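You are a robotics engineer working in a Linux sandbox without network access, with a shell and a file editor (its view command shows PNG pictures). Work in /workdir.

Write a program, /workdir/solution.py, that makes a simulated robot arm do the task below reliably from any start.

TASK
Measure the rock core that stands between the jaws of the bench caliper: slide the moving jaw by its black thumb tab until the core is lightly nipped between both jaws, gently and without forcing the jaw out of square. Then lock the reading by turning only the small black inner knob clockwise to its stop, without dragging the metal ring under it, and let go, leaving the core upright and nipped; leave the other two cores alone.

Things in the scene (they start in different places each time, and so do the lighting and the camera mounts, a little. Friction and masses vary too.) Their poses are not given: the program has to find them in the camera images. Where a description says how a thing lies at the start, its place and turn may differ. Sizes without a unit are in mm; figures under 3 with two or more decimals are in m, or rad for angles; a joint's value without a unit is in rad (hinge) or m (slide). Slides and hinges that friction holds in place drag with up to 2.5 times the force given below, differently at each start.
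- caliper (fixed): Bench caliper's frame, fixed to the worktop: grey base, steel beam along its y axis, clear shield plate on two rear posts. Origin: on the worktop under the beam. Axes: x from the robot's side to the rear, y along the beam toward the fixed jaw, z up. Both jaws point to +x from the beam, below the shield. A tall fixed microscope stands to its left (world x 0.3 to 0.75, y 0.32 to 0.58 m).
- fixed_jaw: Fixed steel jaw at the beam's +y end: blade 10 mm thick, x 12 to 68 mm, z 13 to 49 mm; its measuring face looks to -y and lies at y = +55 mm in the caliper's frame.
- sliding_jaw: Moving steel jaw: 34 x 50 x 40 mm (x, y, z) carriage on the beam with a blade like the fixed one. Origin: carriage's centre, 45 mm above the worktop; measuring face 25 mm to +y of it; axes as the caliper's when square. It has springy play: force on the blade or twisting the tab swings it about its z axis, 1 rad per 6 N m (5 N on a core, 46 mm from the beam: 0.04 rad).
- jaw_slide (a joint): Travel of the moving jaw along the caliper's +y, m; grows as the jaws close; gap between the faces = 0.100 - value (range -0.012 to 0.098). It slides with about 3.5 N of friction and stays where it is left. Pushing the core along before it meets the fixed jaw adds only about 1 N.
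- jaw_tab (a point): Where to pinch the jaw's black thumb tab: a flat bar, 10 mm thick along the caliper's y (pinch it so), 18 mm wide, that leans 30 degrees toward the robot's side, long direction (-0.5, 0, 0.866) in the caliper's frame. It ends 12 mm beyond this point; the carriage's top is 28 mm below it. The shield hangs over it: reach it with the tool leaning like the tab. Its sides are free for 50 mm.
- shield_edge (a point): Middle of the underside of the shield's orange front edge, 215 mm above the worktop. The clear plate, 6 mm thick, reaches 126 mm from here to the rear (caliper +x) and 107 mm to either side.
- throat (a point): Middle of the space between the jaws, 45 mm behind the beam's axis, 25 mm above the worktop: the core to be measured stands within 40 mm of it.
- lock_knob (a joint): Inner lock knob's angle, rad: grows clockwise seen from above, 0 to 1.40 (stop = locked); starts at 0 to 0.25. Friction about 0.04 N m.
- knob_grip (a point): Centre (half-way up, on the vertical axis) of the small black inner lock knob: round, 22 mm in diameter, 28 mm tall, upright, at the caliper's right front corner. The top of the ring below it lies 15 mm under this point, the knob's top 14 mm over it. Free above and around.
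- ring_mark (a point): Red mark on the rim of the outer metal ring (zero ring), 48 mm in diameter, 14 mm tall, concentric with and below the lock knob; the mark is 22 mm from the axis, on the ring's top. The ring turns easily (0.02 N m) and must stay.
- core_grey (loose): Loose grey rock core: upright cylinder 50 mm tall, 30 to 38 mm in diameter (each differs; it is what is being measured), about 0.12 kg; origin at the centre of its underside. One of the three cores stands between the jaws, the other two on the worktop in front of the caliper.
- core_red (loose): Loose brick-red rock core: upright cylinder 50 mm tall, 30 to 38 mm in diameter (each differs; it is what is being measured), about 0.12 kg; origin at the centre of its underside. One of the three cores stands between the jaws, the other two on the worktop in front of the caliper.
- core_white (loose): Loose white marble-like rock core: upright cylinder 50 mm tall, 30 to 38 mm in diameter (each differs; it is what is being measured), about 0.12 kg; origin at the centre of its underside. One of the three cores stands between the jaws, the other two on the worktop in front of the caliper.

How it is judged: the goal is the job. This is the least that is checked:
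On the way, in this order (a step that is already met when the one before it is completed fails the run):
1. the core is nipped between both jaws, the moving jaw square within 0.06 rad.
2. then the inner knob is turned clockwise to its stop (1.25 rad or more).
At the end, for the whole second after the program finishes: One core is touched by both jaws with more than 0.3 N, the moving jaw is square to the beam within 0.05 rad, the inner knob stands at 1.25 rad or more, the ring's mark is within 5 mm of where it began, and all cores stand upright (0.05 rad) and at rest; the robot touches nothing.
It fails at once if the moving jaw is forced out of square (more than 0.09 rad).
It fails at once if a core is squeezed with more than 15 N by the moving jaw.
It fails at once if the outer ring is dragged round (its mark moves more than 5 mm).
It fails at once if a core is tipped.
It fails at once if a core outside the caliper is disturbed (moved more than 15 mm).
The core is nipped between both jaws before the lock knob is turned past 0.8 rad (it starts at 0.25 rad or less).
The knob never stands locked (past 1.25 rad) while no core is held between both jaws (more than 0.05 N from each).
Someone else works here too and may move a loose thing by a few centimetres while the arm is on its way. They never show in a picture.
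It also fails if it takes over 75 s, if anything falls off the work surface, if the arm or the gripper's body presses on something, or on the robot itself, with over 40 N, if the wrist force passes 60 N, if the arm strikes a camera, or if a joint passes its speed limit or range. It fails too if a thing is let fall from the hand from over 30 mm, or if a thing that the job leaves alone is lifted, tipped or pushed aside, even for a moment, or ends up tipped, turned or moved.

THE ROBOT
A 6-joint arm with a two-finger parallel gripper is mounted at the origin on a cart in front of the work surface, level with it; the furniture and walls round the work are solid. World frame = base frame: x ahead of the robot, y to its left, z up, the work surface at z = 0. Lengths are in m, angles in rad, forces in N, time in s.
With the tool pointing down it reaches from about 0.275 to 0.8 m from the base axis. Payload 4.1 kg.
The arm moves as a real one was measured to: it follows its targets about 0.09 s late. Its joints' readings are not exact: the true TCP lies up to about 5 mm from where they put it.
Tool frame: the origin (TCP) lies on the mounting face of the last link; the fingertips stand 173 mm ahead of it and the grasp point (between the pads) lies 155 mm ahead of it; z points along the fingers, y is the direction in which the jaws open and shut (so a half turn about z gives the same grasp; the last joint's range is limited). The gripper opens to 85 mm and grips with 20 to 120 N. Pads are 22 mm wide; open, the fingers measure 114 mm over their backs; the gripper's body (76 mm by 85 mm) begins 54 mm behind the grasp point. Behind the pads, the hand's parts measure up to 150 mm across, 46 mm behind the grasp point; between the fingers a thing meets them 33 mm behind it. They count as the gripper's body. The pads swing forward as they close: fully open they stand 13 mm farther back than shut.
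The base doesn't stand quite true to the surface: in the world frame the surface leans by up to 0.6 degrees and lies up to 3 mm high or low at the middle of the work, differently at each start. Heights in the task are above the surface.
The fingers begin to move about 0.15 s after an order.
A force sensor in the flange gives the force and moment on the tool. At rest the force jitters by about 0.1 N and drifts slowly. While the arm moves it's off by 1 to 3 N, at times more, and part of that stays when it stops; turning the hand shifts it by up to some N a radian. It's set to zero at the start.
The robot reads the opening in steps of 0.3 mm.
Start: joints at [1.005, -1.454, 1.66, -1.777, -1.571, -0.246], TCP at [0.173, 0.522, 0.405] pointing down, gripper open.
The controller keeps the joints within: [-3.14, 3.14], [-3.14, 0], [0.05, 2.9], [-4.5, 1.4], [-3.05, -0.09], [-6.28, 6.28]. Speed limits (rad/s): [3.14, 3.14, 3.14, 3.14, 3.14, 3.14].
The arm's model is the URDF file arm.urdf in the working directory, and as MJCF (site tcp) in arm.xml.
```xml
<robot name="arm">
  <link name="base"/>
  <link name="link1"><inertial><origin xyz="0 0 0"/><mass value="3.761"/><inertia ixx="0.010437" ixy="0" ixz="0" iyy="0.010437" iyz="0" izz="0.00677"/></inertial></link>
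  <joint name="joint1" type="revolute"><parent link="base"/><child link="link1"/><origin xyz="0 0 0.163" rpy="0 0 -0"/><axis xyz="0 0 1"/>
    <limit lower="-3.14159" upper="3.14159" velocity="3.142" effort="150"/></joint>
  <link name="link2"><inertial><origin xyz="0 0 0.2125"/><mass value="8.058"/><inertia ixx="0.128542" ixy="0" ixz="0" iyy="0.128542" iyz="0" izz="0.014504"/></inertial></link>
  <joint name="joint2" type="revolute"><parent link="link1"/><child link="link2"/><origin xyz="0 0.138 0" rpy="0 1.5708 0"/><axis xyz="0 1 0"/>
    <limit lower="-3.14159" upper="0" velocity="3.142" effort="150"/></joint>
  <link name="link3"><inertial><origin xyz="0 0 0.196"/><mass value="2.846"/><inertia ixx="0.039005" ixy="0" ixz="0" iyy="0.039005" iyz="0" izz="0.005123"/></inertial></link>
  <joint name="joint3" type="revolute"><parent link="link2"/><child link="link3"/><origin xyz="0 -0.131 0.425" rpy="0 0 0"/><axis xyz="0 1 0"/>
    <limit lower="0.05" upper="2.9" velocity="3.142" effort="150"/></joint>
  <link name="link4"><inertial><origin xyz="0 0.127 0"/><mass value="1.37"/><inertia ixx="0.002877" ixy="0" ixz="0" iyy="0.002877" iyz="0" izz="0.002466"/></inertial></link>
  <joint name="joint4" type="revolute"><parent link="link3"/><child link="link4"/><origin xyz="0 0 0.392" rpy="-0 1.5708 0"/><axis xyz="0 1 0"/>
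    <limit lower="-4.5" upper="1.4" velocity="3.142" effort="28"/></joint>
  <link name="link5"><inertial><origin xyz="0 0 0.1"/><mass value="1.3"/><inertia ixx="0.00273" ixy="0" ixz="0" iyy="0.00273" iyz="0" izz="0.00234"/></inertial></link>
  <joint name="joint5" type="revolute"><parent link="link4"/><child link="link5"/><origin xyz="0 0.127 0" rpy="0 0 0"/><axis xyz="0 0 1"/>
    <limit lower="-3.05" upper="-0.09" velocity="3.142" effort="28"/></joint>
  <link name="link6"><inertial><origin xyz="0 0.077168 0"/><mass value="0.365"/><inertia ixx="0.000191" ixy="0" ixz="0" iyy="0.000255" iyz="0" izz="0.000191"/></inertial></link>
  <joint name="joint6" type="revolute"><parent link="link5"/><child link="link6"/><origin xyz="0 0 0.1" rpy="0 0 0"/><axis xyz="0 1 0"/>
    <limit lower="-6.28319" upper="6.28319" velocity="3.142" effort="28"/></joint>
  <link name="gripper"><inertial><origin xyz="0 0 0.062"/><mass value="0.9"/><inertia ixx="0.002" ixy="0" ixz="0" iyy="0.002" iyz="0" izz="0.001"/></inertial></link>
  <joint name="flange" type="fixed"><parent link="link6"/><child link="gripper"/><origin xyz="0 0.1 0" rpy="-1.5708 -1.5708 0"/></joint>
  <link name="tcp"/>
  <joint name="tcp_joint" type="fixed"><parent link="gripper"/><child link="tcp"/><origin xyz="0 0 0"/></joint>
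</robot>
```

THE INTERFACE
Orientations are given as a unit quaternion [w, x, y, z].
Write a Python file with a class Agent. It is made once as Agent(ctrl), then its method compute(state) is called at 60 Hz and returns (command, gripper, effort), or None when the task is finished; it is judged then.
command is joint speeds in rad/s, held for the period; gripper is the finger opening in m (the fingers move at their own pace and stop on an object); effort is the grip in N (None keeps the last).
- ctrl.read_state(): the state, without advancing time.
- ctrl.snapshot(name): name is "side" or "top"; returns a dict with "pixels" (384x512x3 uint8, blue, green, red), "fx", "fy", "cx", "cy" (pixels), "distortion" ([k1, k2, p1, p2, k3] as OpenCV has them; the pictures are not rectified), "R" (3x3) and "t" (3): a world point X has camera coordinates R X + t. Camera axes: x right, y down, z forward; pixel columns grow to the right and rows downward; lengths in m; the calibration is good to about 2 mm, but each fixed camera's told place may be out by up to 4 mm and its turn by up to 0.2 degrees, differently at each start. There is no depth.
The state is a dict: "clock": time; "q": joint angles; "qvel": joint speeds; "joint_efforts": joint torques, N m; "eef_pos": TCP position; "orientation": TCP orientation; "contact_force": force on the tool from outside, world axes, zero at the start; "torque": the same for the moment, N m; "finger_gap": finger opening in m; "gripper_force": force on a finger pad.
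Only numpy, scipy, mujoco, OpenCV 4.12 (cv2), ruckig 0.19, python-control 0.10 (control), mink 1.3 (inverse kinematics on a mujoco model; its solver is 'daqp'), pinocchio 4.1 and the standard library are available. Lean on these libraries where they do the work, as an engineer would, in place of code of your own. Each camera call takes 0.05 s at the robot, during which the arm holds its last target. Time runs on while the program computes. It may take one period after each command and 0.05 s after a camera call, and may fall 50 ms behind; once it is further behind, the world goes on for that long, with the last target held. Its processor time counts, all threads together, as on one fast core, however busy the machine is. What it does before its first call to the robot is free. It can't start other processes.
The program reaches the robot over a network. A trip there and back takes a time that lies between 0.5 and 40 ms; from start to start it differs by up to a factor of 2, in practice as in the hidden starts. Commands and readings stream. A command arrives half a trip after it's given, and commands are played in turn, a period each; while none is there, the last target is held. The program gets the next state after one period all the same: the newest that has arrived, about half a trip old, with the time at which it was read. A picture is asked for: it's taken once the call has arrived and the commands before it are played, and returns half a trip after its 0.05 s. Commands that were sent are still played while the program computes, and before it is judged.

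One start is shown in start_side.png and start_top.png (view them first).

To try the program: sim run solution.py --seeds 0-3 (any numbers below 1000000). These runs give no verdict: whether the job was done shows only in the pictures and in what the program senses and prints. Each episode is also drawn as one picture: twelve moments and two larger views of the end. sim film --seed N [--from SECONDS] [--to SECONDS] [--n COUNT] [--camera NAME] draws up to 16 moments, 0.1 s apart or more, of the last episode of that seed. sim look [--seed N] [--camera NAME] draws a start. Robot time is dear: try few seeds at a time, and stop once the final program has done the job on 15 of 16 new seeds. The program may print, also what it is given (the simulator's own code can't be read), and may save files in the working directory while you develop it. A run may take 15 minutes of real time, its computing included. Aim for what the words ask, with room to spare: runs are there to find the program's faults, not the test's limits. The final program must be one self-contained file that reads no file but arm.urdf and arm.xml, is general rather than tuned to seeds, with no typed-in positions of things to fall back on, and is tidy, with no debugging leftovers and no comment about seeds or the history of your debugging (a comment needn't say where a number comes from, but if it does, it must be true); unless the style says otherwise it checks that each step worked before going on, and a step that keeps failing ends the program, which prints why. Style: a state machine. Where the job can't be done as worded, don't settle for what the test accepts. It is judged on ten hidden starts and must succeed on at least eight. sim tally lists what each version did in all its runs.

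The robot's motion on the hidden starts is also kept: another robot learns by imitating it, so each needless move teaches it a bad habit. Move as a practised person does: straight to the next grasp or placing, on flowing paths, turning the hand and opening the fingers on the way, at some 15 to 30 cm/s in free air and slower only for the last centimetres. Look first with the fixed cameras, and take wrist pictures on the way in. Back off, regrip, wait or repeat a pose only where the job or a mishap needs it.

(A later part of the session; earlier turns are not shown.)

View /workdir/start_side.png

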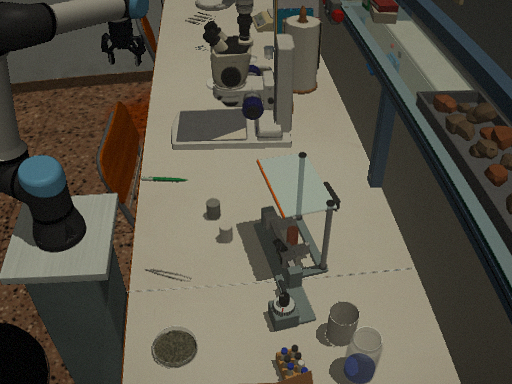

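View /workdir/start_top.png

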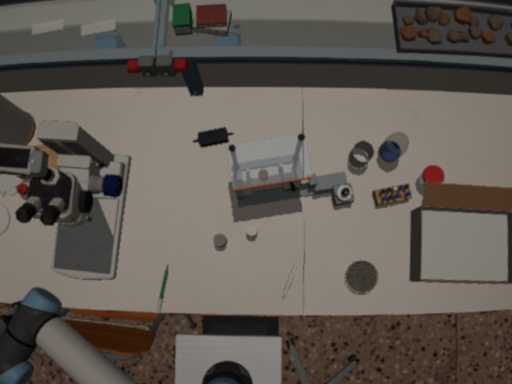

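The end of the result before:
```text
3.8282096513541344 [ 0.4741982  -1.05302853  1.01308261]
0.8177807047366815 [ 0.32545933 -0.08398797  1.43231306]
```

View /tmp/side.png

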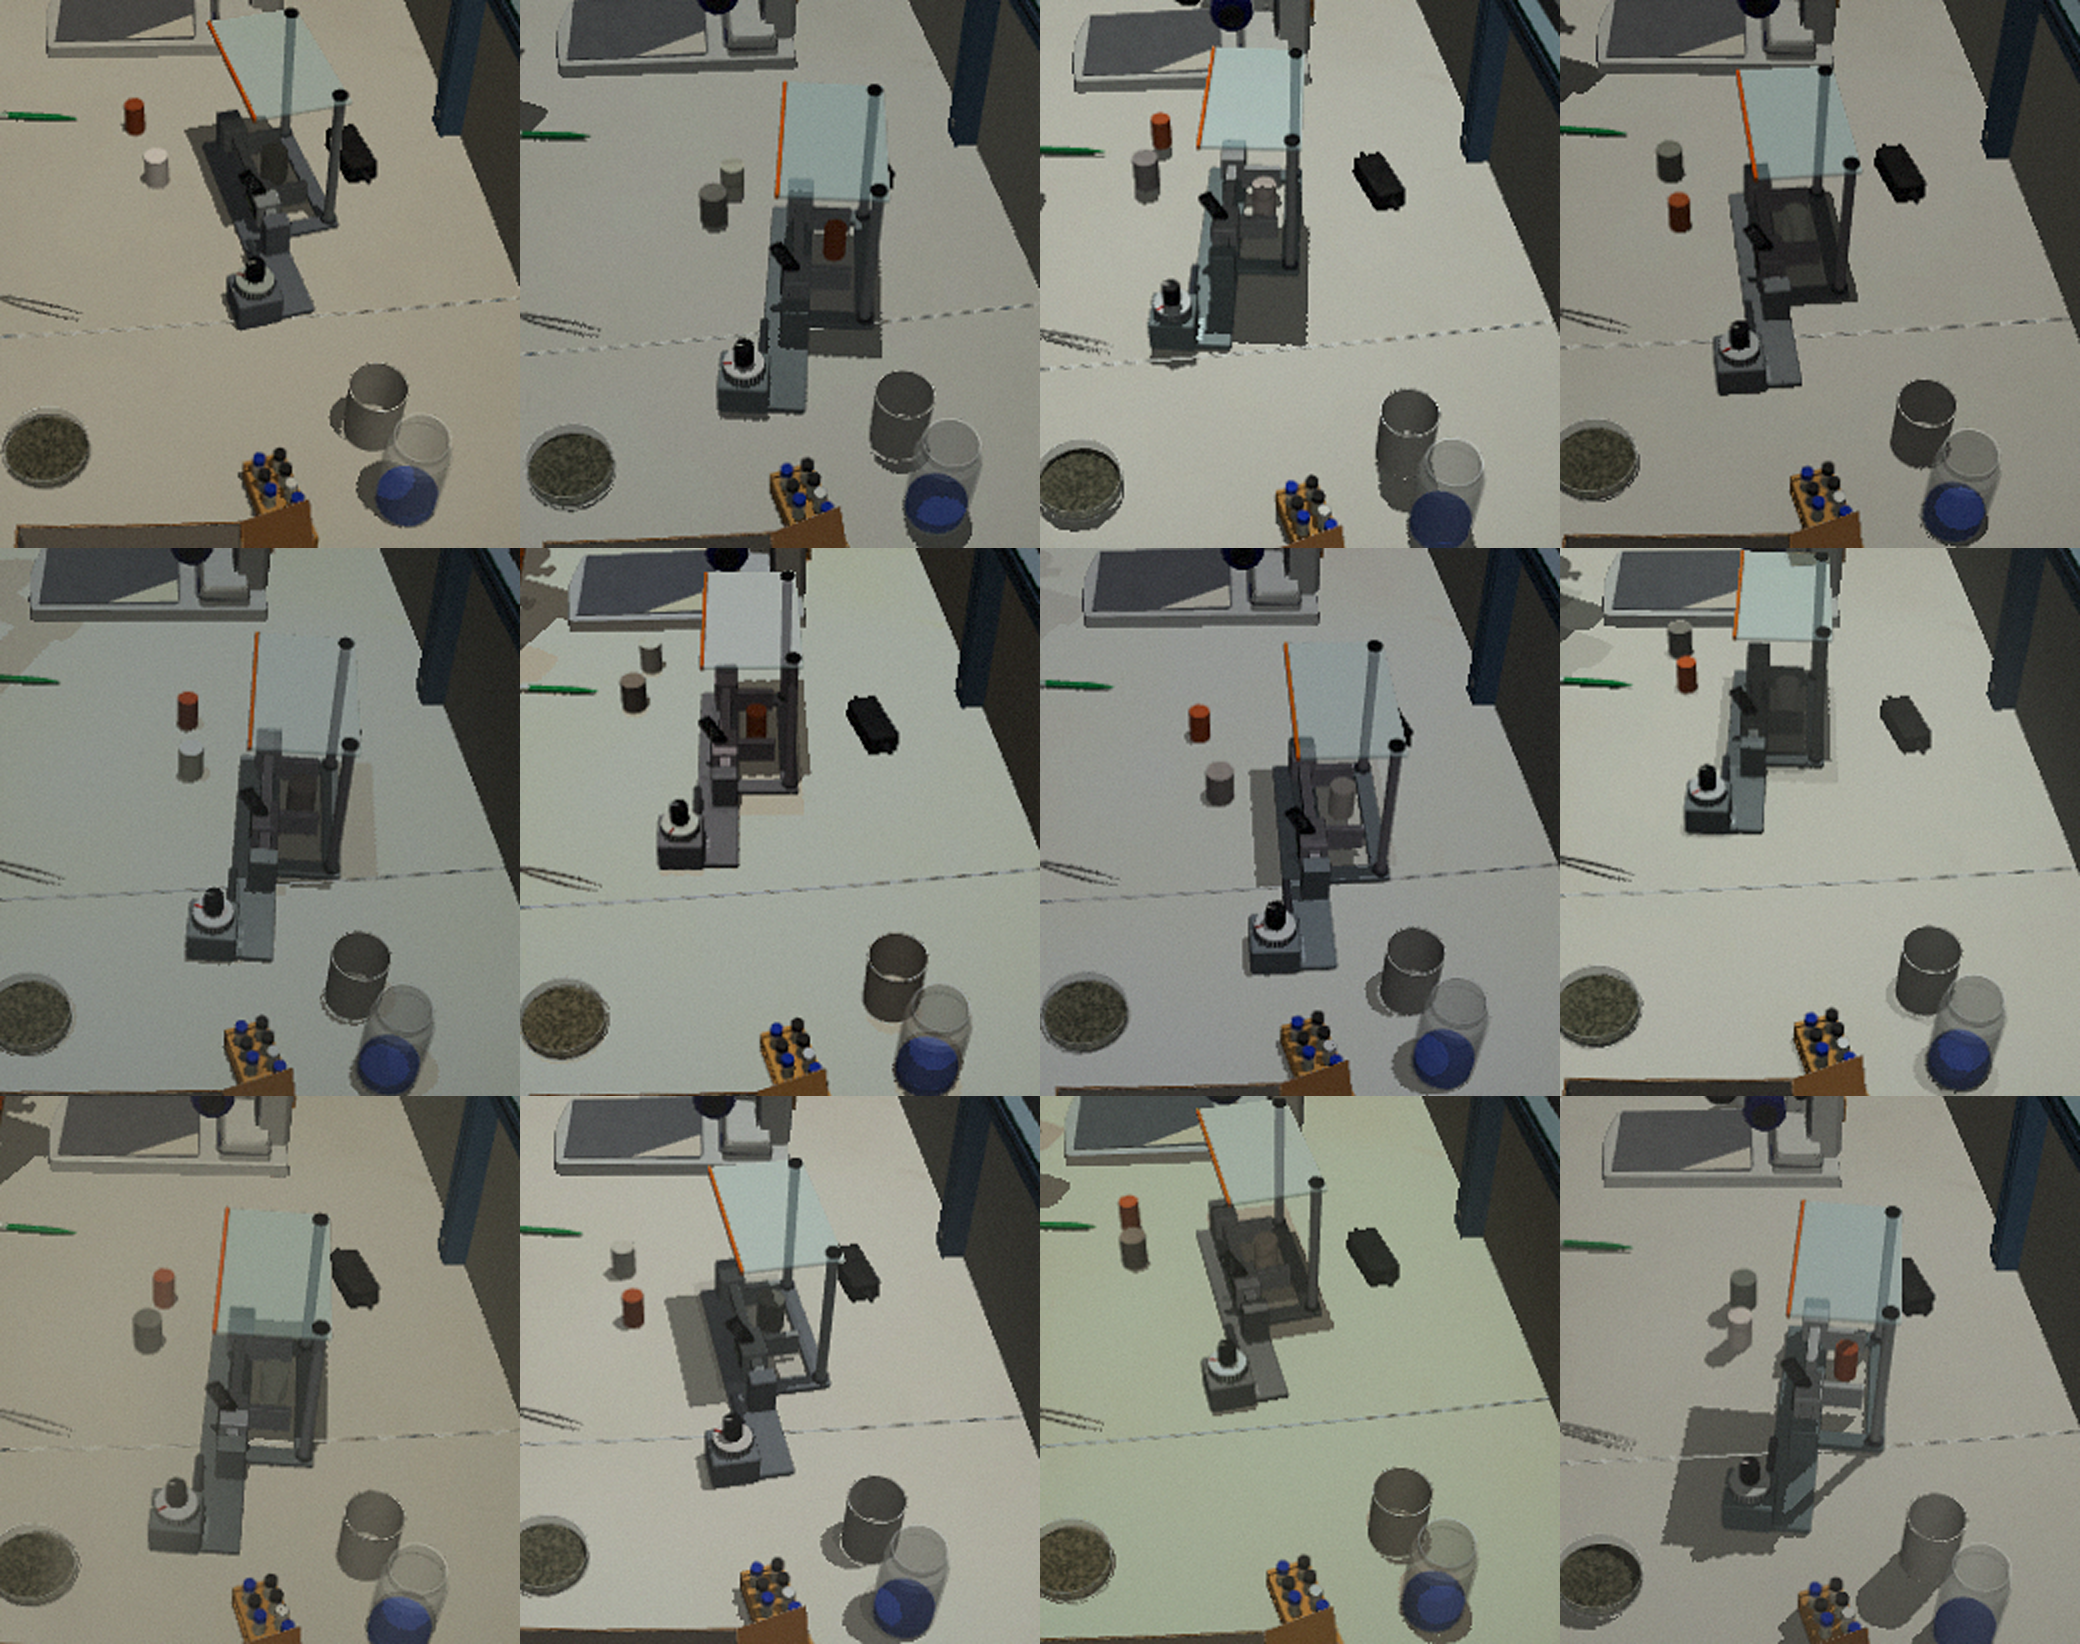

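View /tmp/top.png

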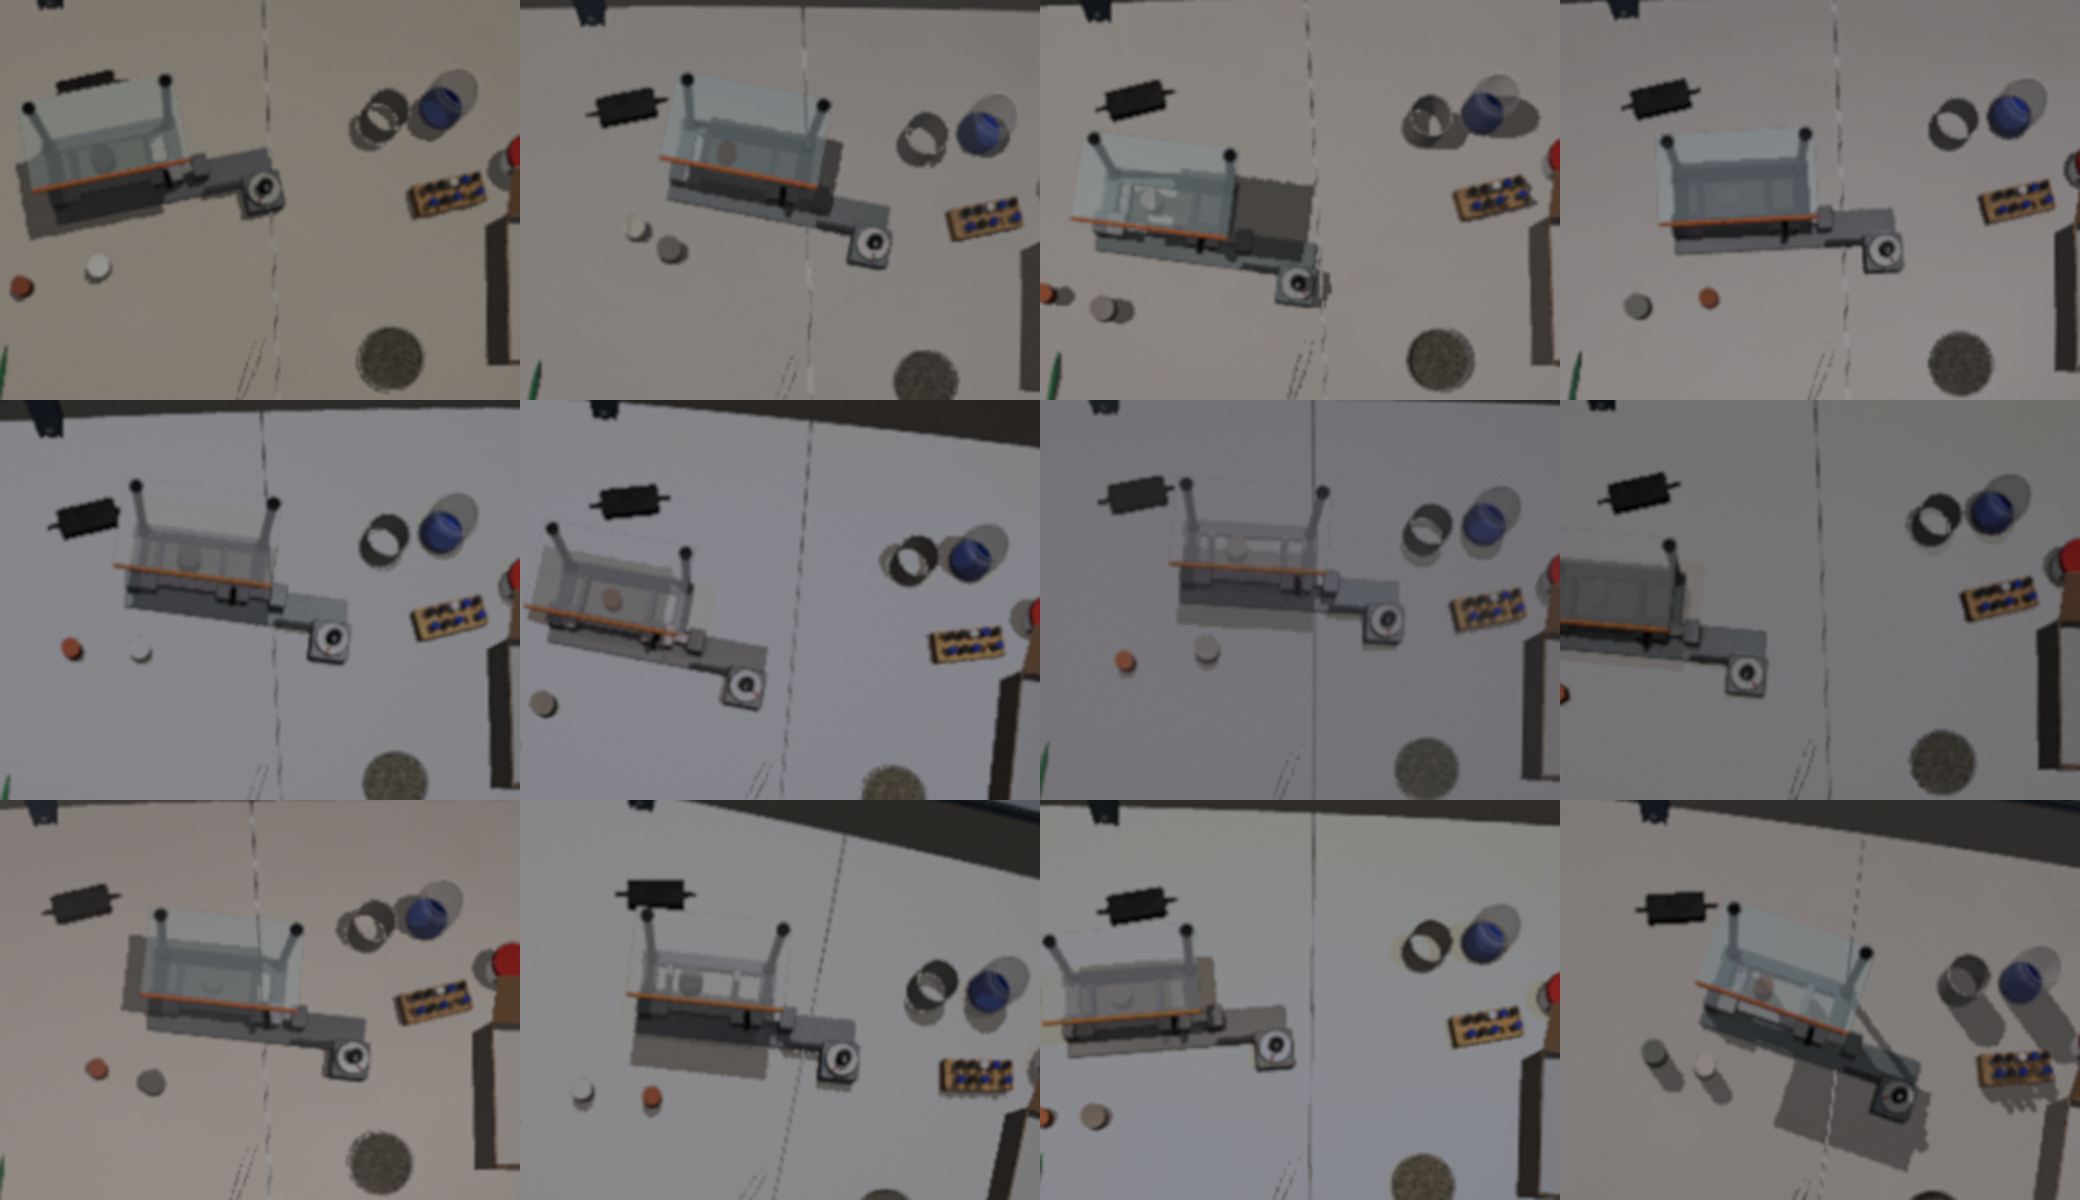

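```bash
cd /workdir; python -c "
import cv2;print(cv2.imread('pics/look_1.png').shape)"; sim look --seed 1 --camera foo
cat > /tmp/v0.py <<'E'
import pickle,glob,cv2,numpy as np
from scipy.optimize import least_squares
fs=sorted(glob.glob('/workdir/data/c*.pkl'))
D=[pickle.load(open(f,'rb')) for f in fs]
def proj(c,X):
    p=np.asarray(X)@c['R'].T+c['t']; u=p[...,:2]/p[...,2:]; r=(u**2).sum(-1,keepdims=True)
    return u*(1+c['distortion'][0]*r)*[c['fx'],c['fy']]+[c['cx'],c['cy']]
def back(c,uv,z):
    K=np.array([[c['fx'],0,c['cx']],[0,c['fy'],c['cy']],[0,0,1]])
    n=cv2.undistortPoints(np.array(uv,float).reshape(-1,1,2),K,c['distortion']).reshape(-1,2)
    d=np.c_[n,np.ones(len(n))]@c['R'];o=-c['R'].T@c['t']
    return o+d*((z-o[2])/d[:,2])[:,None]
def edge(c):
    im=c['pixels'].astype(float); b,g,r=im[...,0],im[...,1],im[...,2]
    o=(r-b)/(r+b+20)
    m=((r-g)/(r+g+10)>0.12)&(o>0.25)
    n,l,s,_=cv2.connectedComponentsWithStats(m.astype(np.uint8))
    out=[]
    for i in range(1,n):
        if s[i,4]<30: continue
        v,u=np.nonzero(l==i); P=back(c,np.c_[u,v],0.218)[:,:2]
        mu=P.mean(0);_,sv,V=np.linalg.svd(P-mu,full_matrices=False); sv/=np.sqrt(len(P))
        if 0.05<sv[0]<0.075 and sv[1]<0.005:
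            d=V[0]*np.sign(V[0,1]); t=(P-mu)@d
            out.append((mu+d*(t.max()+t.min())/2,np.arctan2(-d[0],d[1]),t.max()-t.min(),sv[1]))
    return out
if __name__=='__main__':
  np.set_printoptions(precision=4,suppress=True)
  for d in D:
    for n in ('side','top'): print(n,[np.r_[e[0],e[1:]] for e in edge(d[n][0])])
E
python /tmp/v0.py
```

```text
(384, 512, 3)
side [array([0.5823, 0.0037, 0.1738, 0.223 , 0.0018]), array([ 0.2697, -0.518 , -0.0012,  0.2252,  0.0009])]
top [array([0.5763, 0.0123, 0.1801, 0.2116, 0.0018])]
side [array([ 0.6036, -0.1053, -0.1928,  0.2213,  0.0014]), array([ 0.2627, -0.5132,  0.0021,  0.2039,  0.0008])]
top [array([ 0.6078, -0.1119, -0.199 ,  0.2132,  0.0018])]
side [array([ 0.5143,  0.0288, -0.158 ,  0.2251,  0.0015]), array([ 0.2705, -0.5075,  0.0053,  0.1896,  0.0008])]
top [array([ 0.5169,  0.0219, -0.1686,  0.2111,  0.0017])]
side [array([ 0.5244, -0.0741,  0.0304,  0.2238,  0.0015]), array([ 0.2646, -0.5253, -0.0023,  0.2112,  0.0009])]
top [array([ 0.5218, -0.0709,  0.0344,  0.2063,  0.0018]), array([ 0.223 , -0.0459,  0.0017,  0.184 ,  0.0007])]
side [array([ 0.6115, -0.0971, -0.1651,  0.2177,  0.0013]), array([ 0.263 , -0.5082,  0.0023,  0.2095,  0.0008])]
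top [array([ 0.6073, -0.1063, -0.1707,  0.196 ,  0.0015])]
side [array([ 0.5199,  0.0623, -0.0834,  0.2232,  0.0014]), array([ 0.2695, -0.5161,  0.0057,  0.2041,  0.001 ])]
top [array([ 0.5213,  0.0561, -0.0902,  0.203 ,  0.0017])]
side [array([ 0.5981, -0.112 , -0.0538,  0.2216,  0.0014]), array([ 0.2674, -0.51  , -0.0003,  0.2104,  0.0008])]
top [array([ 0.5957, -0.1146, -0.0483,  0.1692,  0.001 ])]
side [array([ 0.5162,  0.1121, -0.1057,  0.2231,  0.0015]), array([ 0.2633, -0.5303,  0.0045,  0.2137,  0.0009])]
top [array([ 0.5196,  0.1044, -0.1122,  0.2093,  0.0021])]
side [array([ 0.55  , -0.1384, -0.1398,  0.2191,  0.0014]), array([ 0.267 , -0.5055,  0.0033,  0.2069,  0.0008])]
top [array([ 0.5516, -0.1438, -0.1437,  0.2099,  0.0015])]
side [array([ 0.5547, -0.0577,  0.1134,  0.2177,  0.0015]), array([ 0.2661, -0.5189,  0.0031,  0.2166,  0.0008])]
top [array([ 0.5635, -0.0605,  0.1101,  0.2041,  0.0015]), array([ 0.227 , -0.0427, -0.0041,  0.1894,  0.0009])]
side [array([0.538 , 0.0445, 0.1136, 0.217 , 0.0015]), array([ 0.2705, -0.513 , -0.0018,  0.2068,  0.0009])]
top [array([0.5353, 0.0508, 0.1127, 0.2109, 0.0016])]
side [array([ 0.5728, -0.1067, -0.1843,  0.2187,  0.0013]), array([ 0.2643, -0.2855, -0.006 ,  0.2428,  0.0015]), array([ 0.2652, -0.5098,  0.0036,  0.1911,  0.0008])]
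top [array([ 0.5662, -0.1103, -0.1909,  0.2076,  0.0013])]
refused: cameras: side, top
```

```bash
cd /workdir; cat > /tmp/v1.py <<'E'
import sys; sys.path.insert(0,'/tmp')
from v0 import *
rows=[]
for d in D:
    es,et=edge(d['side'][0]),edge(d['top'][0])
    a,b=min(((a,b) for a in es for b in et),key=lambda p:np.linalg.norm(p[0][0]-p[1][0]))
    r=[]
    for n,e in (('side',a),('top',b)):
        c=d[n][0]; im=(c['pixels'].astype(np.float32)+d[n][1]['pixels'])/2
        cs,sn=np.cos(e[1]),np.sin(e[1]);R=np.array([[cs,-sn,0],[sn,cs,0],[0,0,1]])
        for p in ([-0.04,-0.235,0.07],[0,-0.06,0.09]):
            uv=proj(c,R@p+np.r_[e[0],0]).round().astype(int)
            t=im[uv[1]-18:uv[1]+18,uv[0]-18:uv[0]+18]
            r.append(cv2.resize(np.clip(t*1.8,0,255),None,fx=7,fy=7,interpolation=cv2.INTER_NEAREST))
    rows.append(np.hstack(r))
cv2.imwrite('/tmp/a.png',np.hstack([np.vstack(rows[:6]),np.vstack(rows[6:])]))
E
python /tmp/v1.py
```

View /tmp/a.png

```text
[ WARN:0@1.094] global loadsave.cpp:1063 imwrite_ Unsupported depth image for selected encoder is fallbacked to CV_8U.
```

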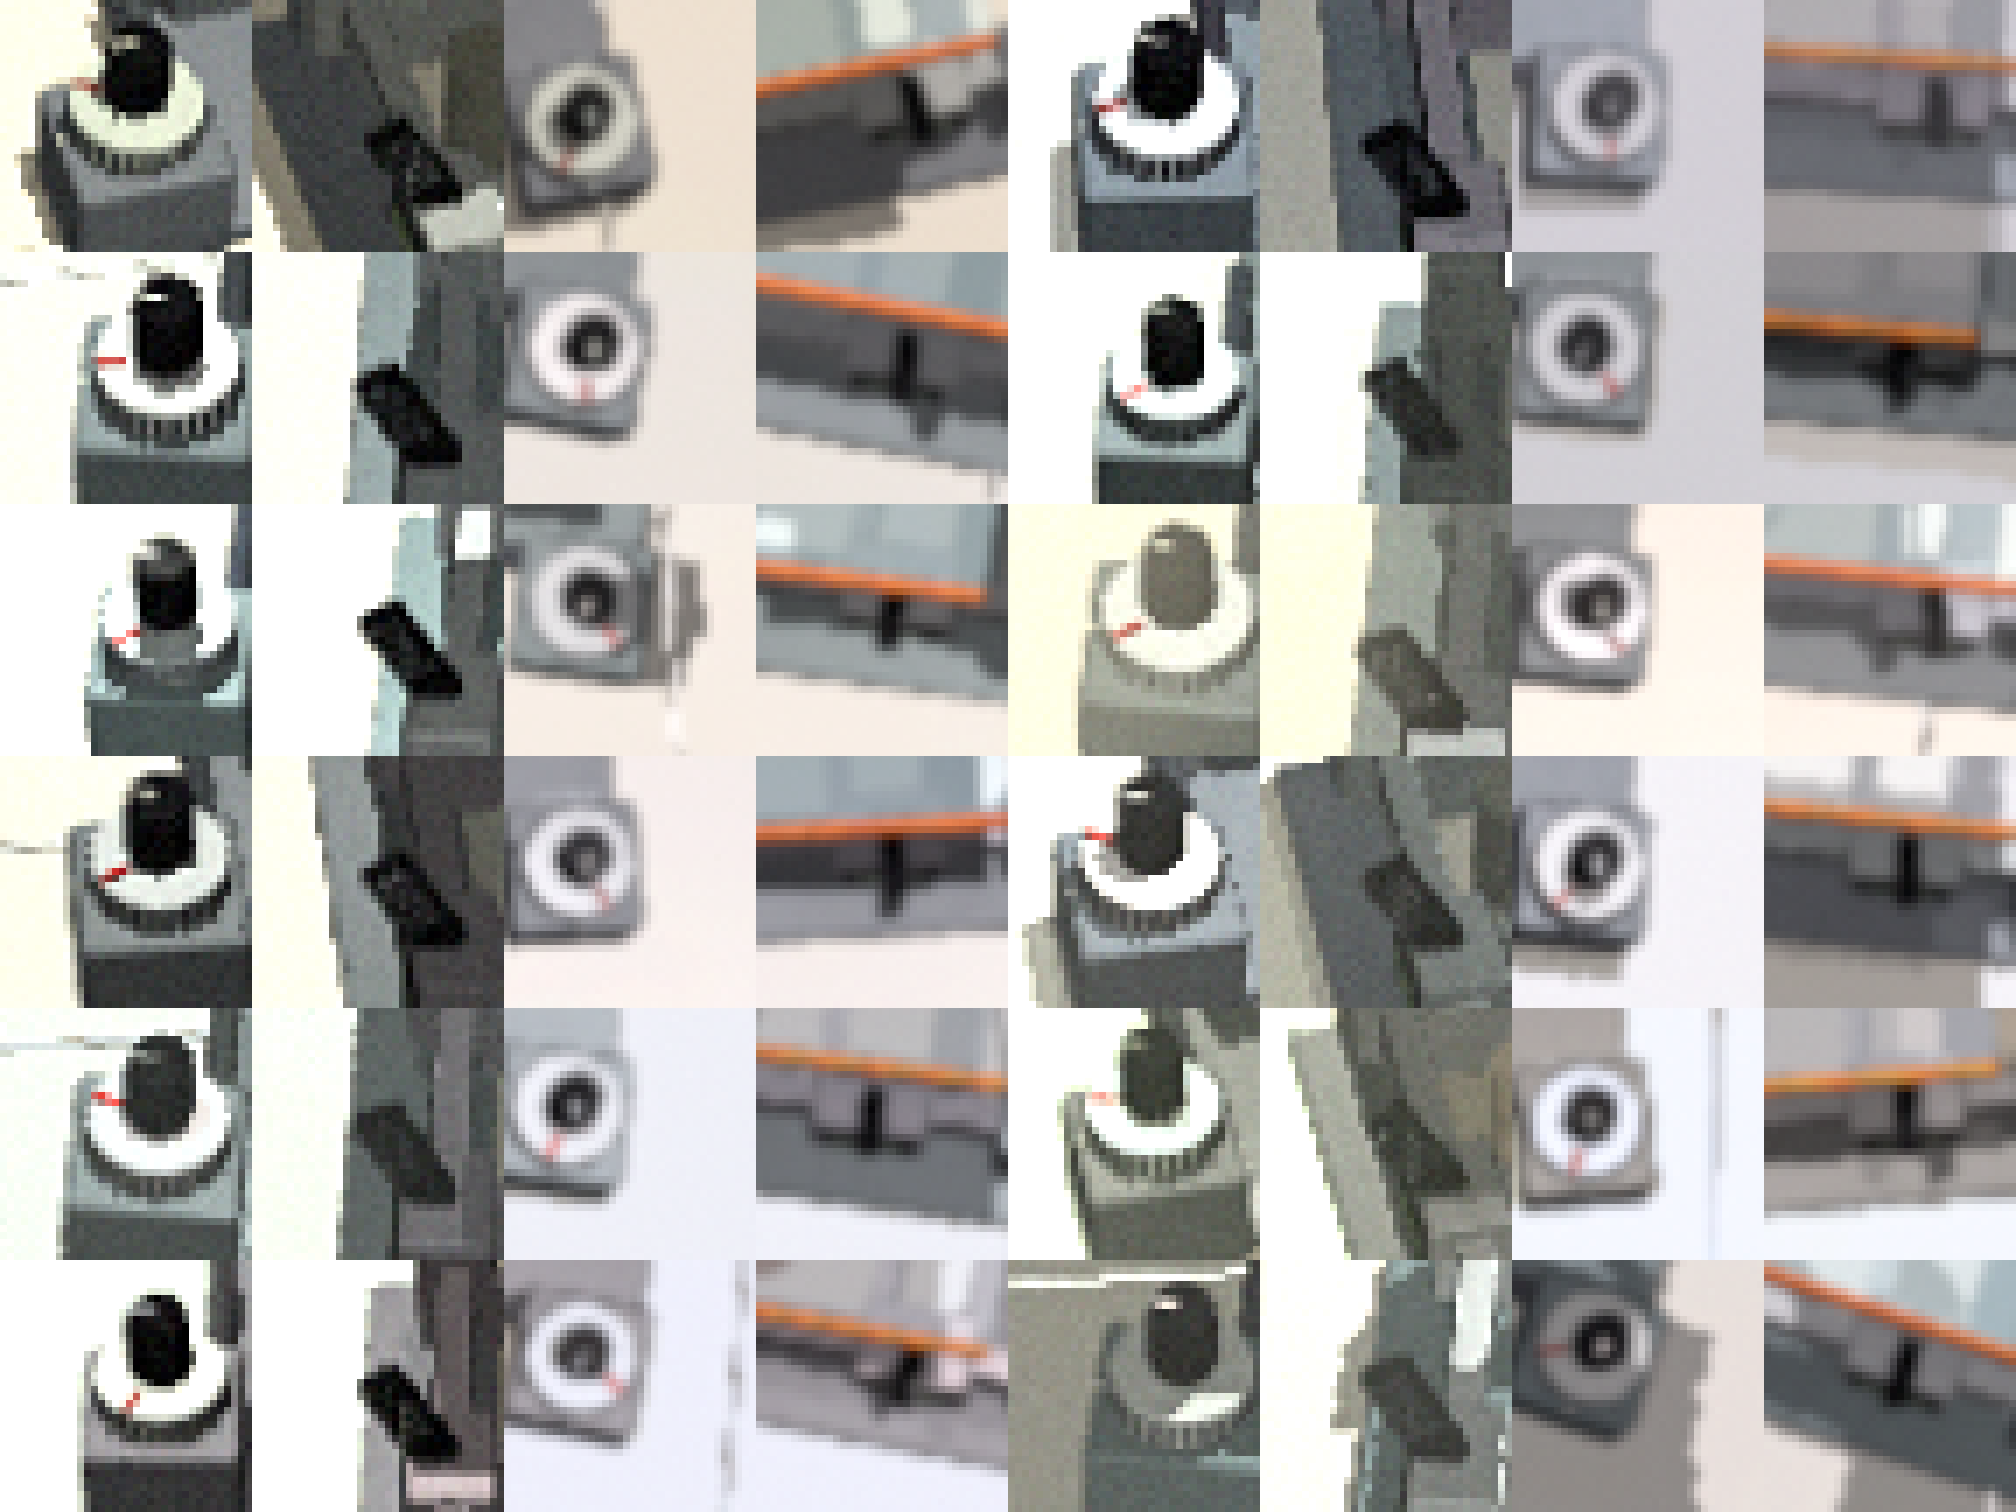

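```bash
cd /workdir; cat > /tmp/v2.py <<'E'
import sys; sys.path.insert(0,'/tmp')
from v0 import *
from scipy.spatial.transform import Rotation as Ro
np.set_printoptions(precision=4,suppress=True,linewidth=160)
def cyl(r,h):
    a=np.linspace(0,2*np.pi,24,endpoint=False)
    return np.array([[r*np.cos(t),r*np.sin(t),z] for t in a for z in(-h/2,h/2)])
def box(x,y,z): return np.array([[i*x,j*y,k*z] for i in(-.5,.5) for j in(-.5,.5) for k in(-.5,.5)])
def outline(uv):
    h=cv2.convexHull(uv.astype(np.float32))[:,0].astype(float); h=np.vstack([h,h[:1]])
    s=np.r_[0,np.cumsum(np.linalg.norm(np.diff(h,axis=0),axis=1))]
    f=lambda t:np.c_[np.interp(t%s[-1],s,h[:,0]),np.interp(t%s[-1],s,h[:,1])]
    t=np.arange(0,s[-1],.7);p=f(t);d=f(t+.3)-f(t-.3);n=np.c_[d[:,1],-d[:,0]];n/=np.linalg.norm(n,axis=1)[:,None]
    if ((p-p.mean(0))*n).sum()<0:n=-n
    return p,n
def score(img,p,n,sh,w=.9):
    g=lambda q:cv2.remap(img,(q[None]+sh[:,None]).astype(np.float32),None,cv2.INTER_LINEAR)
    d=g(p+w*n)-g(p-w*n)
    return np.arcsinh(d/0.1).mean(1)
def grid(r,s):
    a=np.arange(-r,r+1e-6,s);return np.array(np.meshgrid(a,a)).reshape(2,-1).T
def fit(img,c,V,r):
    p,n=outline(proj(c,V));g=grid(r,.5);b=g[score(img,p,n,g).argmax()]
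    g=b+grid(.5,.1);s=score(img,p,n,g);return g[s.argmax()],s.max()
L=np.array([-.5,0,.866]);W=np.array([.866,0,.5])
TAB=np.array([L*l+W*w+[0,y,0] for l,w in((.012,.009),(.012,-.009),(-.0323-.0052,.009),(-.0323+.0052,-.009)) for y in(-.005,.005)])
parts={'edge':([0,0,.218],box(.006,.214,.008)),'capL':([.115,.095,.224],cyl(.009,.004)),'capR':([.115,-.095,.224],cyl(.009,.004)),'knob':([-.035,-.235,.075],cyl(.011,.028)),'tab':([-0.005,-.065,.093],TAB)}
if __name__=='__main__':
  obs=[];init=[];rows=[]
  for d in D:
    es,et=edge(d['side'][0]),edge(d['top'][0])
    a,b=min(((a,b) for a in es for b in et),key=lambda p:np.linalg.norm(p[0][0]-p[1][0]))
    o={};row=[]
    for n,e in (('side',a),('top',b)):
        c=d[n][0]; im=c['pixels'].astype(np.float32)
        lg=np.log(im.mean(2)+8); og=-(im[...,2]-im[...,0])/(im[...,2]+im[...,0]+20)
        R=Ro.from_euler('z',e[1]).as_matrix()
        vis=cv2.resize(c['pixels'],None,fx=4,fy=4,interpolation=cv2.INTER_CUBIC)
        for k,(p,V) in parts.items():
            X=R@p+np.r_[e[0],0]
            sh,s=fit(og if k=='edge' else lg,c,V@R.T+X,9 if k in('tab','knob') else 5)
            o[n,k]=(proj(c,X)+sh,s)
            for q in outline(proj(c,V@R.T+X))[0][::2]+sh: vis[int(q[1]*4+2),int(q[0]*4+2)]=(0,255,0)
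        u,v=(proj(c,R@[.04,-.07,.13]+np.r_[e[0],0])*4).astype(int)
        row.append(vis[v-350:v+350,u-180:u+180] if n=='side' else vis[v-180:v+180,u-350:u+350].transpose(1,0,2))
    rows.append(np.hstack(row))
    print(np.array([v[1] for v in o.values()]))
    obs.append(o);init.append([*a[0],0,a[1],0,0,-.065]+[0]*12)
  cv2.imwrite('/tmp/a.png',np.vstack([np.hstack(rows[:3]),np.hstack(rows[3:6])]))
  def res(x):
    G={'edge':[0,0,.218],'capL':x[0:3],'capR':x[3:6],'knob':x[6:9]};r=[]
    for d,o,y in zip(D,obs,x[11:].reshape(len(D),-1)):
        G['tab']=[x[9],y[6],x[10]];R=Ro.from_euler('zxy',y[3:6]).as_matrix()
        for n,e in(('side',y[7:13]),('top',y[13:19])):
            c=dict(d[n][0]);C=-c['R'].T@c['t']+e[:3];c['R']=c['R']@Ro.from_rotvec(e[3:]).as_matrix();c['t']=-c['R']@C
            for k,p in G.items(): r+=list((proj(c,R@p+y[:3])-o[n,k][0])/.25)
            r+=list(e[:3]/.002)+list(e[3:]/.0015)
        r+=[y[2]/.002,y[4]/.005,y[5]/.005]
    return np.array(r)
  x0=np.r_[parts['capL'][0],parts['capR'][0],parts['knob'][0],-.005,.093,np.ravel(init)]
  s=least_squares(res,x0,loss='soft_l1',x_scale=.001,max_nfev=40)
  print(s.x[:9].reshape(3,3),s.x[9:11]);print(s.x[11:].reshape(len(D),-1)[:,:7]);print(s.fun.reshape(len(D),-1).round(1))
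E
time python /tmp/v2.py
```

View /tmp/a.png

```text
[2.3343 3.7187 3.7645 3.2662 2.5678 1.9051 2.9598 2.9253 2.7925 2.4994]
[2.6377 3.76   3.706  3.5275 3.0642 1.9235 2.9228 2.9384 2.7505 2.4655]
[2.4984 3.4122 3.4544 3.3034 3.2888 1.8389 2.8068 2.8738 2.7447 1.8292]
[2.5693 3.6804 3.598  3.3738 2.8531 1.9443 2.7556 2.7815 2.6721 2.4448]
[2.4482 3.2632 3.2328 3.1893 2.3947 1.7959 2.8658 2.9587 2.7361 2.3719]
[2.585  3.728  3.6583 3.5636 3.1565 1.7798 2.8326 2.7651 2.6895 2.0339]
[2.6263 3.7551 3.6861 3.4911 2.9945 1.5669 2.5174 2.5201 2.4643 1.8738]
[2.4762 2.6886 2.9156 3.5757 2.4869 1.8894 2.9181 2.8097 2.692  1.9788]
[2.1447 3.0691 3.046  2.5631 2.2649 1.7828 2.7135 2.9043 2.6726 2.1029]
[2.2596 3.2802 3.0032 2.9407 2.1328 1.7937 2.5734 2.8238 2.7559 2.4724]
[2.2623 2.9884 3.1306 2.8393 1.9721 1.7721 2.8579 2.8302 2.7277 2.2832]
[2.2343 3.2278 2.9897 2.5374 2.1793 1.7602 2.8867 2.9788 2.7203 2.502 ]
[[ 0.109   0.0962  0.223 ]
 [ 0.1159 -0.0914  0.2226]
 [-0.0219 -0.2149  0.0736]] [0.0056 0.0918]
[[ 0.5787  0.0102 -0.001   0.1399 -0.0013  0.0051 -0.0747]
 [ 0.6056 -0.1099  0.001  -0.2297  0.0016 -0.0015 -0.067 ]
 [ 0.5164  0.0247  0.0012 -0.198   0.0033 -0.0013 -0.0636]
 [ 0.5246 -0.07   -0.0009 -0.001  -0.0028 -0.0051 -0.0643]
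 [ 0.6092 -0.1003  0.0006 -0.2045 -0.0018  0.0041 -0.059 ]
 [ 0.5215  0.0587  0.0003 -0.1225  0.0057 -0.0004 -0.0664]
 [ 0.5963 -0.1168  0.0011 -0.0896 -0.0031 -0.0007 -0.0743]
 [ 0.5188  0.1074  0.0011 -0.1422  0.0045 -0.0018 -0.065 ]
 [ 0.5509 -0.1424  0.0009 -0.1799  0.0035  0.0002 -0.076 ]
 [ 0.5578 -0.0592  0.      0.0747 -0.0013  0.0045 -0.0639]
 [ 0.5367  0.0498 -0.0003  0.0782 -0.0049 -0.     -0.0659]
 [ 0.5707 -0.1088 -0.0001 -0.2226 -0.0042 -0.0033 -0.0616]]
[[  0.2   0.7  -0.1  -1.2  -0.    0.1   0.1  -0.3  -0.4   0.2  -0.6   0.4   0.4  -0.8  -0.3  -0.6  -0.5   0.2   0.1  -0.1   0.4   0.6   0.3  -0.1  -0.2  -1.1
    0.6  -0.4   0.1   0.4   1.    0.2  -0.5  -0.3   1. ]
 [ -0.3  -0.3   0.5   0.3   0.1  -0.1  -0.3   0.    0.3   0.3   0.5  -0.4   0.    0.3   0.2   0.7  -0.4  -0.1   0.6   0.6  -0.   -0.2   0.1  -1.3  -0.4   1.
   -0.5   0.4  -0.5  -0.4  -0.6  -0.3   0.5   0.3  -0.3]
 [  0.6  -0.    0.3   0.5   0.2  -0.7  -0.6   0.2  -0.3   0.1   0.2  -0.4  -0.1   0.6  -0.1   0.6   0.1   0.   -0.1   0.8   0.1   0.3  -0.1  -0.7  -0.1  -0.3
   -0.2   0.4  -0.4  -0.3  -0.1  -0.4   0.6   0.7  -0.3]
 [  0.3  -1.2  -0.8  -0.    1.4   0.3  -0.4   0.4  -0.2   0.   -0.3  -0.1   0.6  -0.5  -0.4  -0.2   0.5  -0.7  -0.4   0.6  -0.    0.3  -0.1   0.8  -0.   -7.5
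    0.3   0.1  -0.1  -0.2   0.3   0.   -0.5  -0.6  -1. ]
 [ -0.4   0.5   0.   -0.1  -0.6   0.2  -0.1  -0.3   2.1  -0.1  -0.4   0.1  -0.5   0.2  -0.1  -0.2  -0.2   0.3   0.1  -0.1   0.5  -0.9  -0.4  -0.7   0.1   1.9
    0.4  -0.1   0.2   0.1   0.4  -0.1   0.3  -0.4   0.8]
 [  0.8   0.9   0.3  -0.1  -0.5   0.3  -0.5   0.2   0.   -2.6   0.1  -0.2  -0.7   0.5  -0.1   0.5  -0.5   0.3  -1.3   0.7  -0.   -0.6   0.4   0.7   2.2  -3.7
   -0.1   0.2   0.4   0.2   0.1  -0.5   0.2   1.1  -0.1]
 [ -0.8  -0.5   0.2   0.5   0.3  -0.1   0.3   0.4  -0.2  -0.   -0.3  -0.5  -0.2   0.5  -0.2  -0.3   0.    0.    0.8  -0.5  -0.2   0.   -0.7  -0.8  -0.    2.
    0.3   0.5  -0.3  -0.9   0.1   0.    0.6  -0.6  -0.1]
 [  0.1   1.4   0.2  -0.2   0.2   0.4  -0.3  -0.1  -0.1  -1.2   0.4  -0.2  -0.5   0.4   0.    0.6  -0.4  -0.6  -0.2   1.3  -0.6   0.3   0.6   0.7   0.8 -10.3
   -0.4   0.2  -0.    0.2  -0.3  -0.3   0.6   0.9  -0.4]
 [  0.1  -0.4   0.1   0.1  -0.7   0.   -0.2   0.    0.9   0.4   0.1  -0.5  -0.5   0.8   0.1   0.3   0.   -0.2   0.   -0.   -0.5   0.    0.8  -0.4  -0.4   0.8
   -0.1   0.5   0.   -0.3  -0.2  -0.3   0.5   0.7   0. ]
 [ -0.    0.3  -0.2  -0.    0.3  -1.   -0.5   0.1   0.8   0.4   1.1  -0.2   0.1   0.2   0.8   0.6   0.2   0.8   0.   -1.4   0.3   0.4  -0.1  -1.6  -0.7   1.8
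   -1.1   0.2  -0.2  -0.4  -1.    0.    0.   -0.3   0.9]
 [ -0.2   0.5   0.2  -0.8  -0.3   0.4  -0.5  -0.1   0.8  -0.3  -0.4   0.3   0.3  -0.8  -0.1  -0.1   0.5  -0.4   0.1   0.1  -0.3  -0.3  -0.4  -0.6   0.1   2.4
    0.4  -0.3  -0.2   0.3   0.2  -0.1  -0.2  -1.   -0. ]
 [ -0.1  -0.5   0.4   0.3  -0.3   0.1   0.3   0.2  -0.6   0.   -0.9  -0.3  -0.2   0.3  -0.6  -0.4   0.4   0.1  -0.1  -0.2   0.4  -0.7  -0.3  -0.6  -0.5   2.9
    0.9   0.3   0.3  -0.5   0.7  -0.2  -0.   -0.8  -0.7]]

real	0m17.157s
user	0m24.081s
sys	0m0.328s
```

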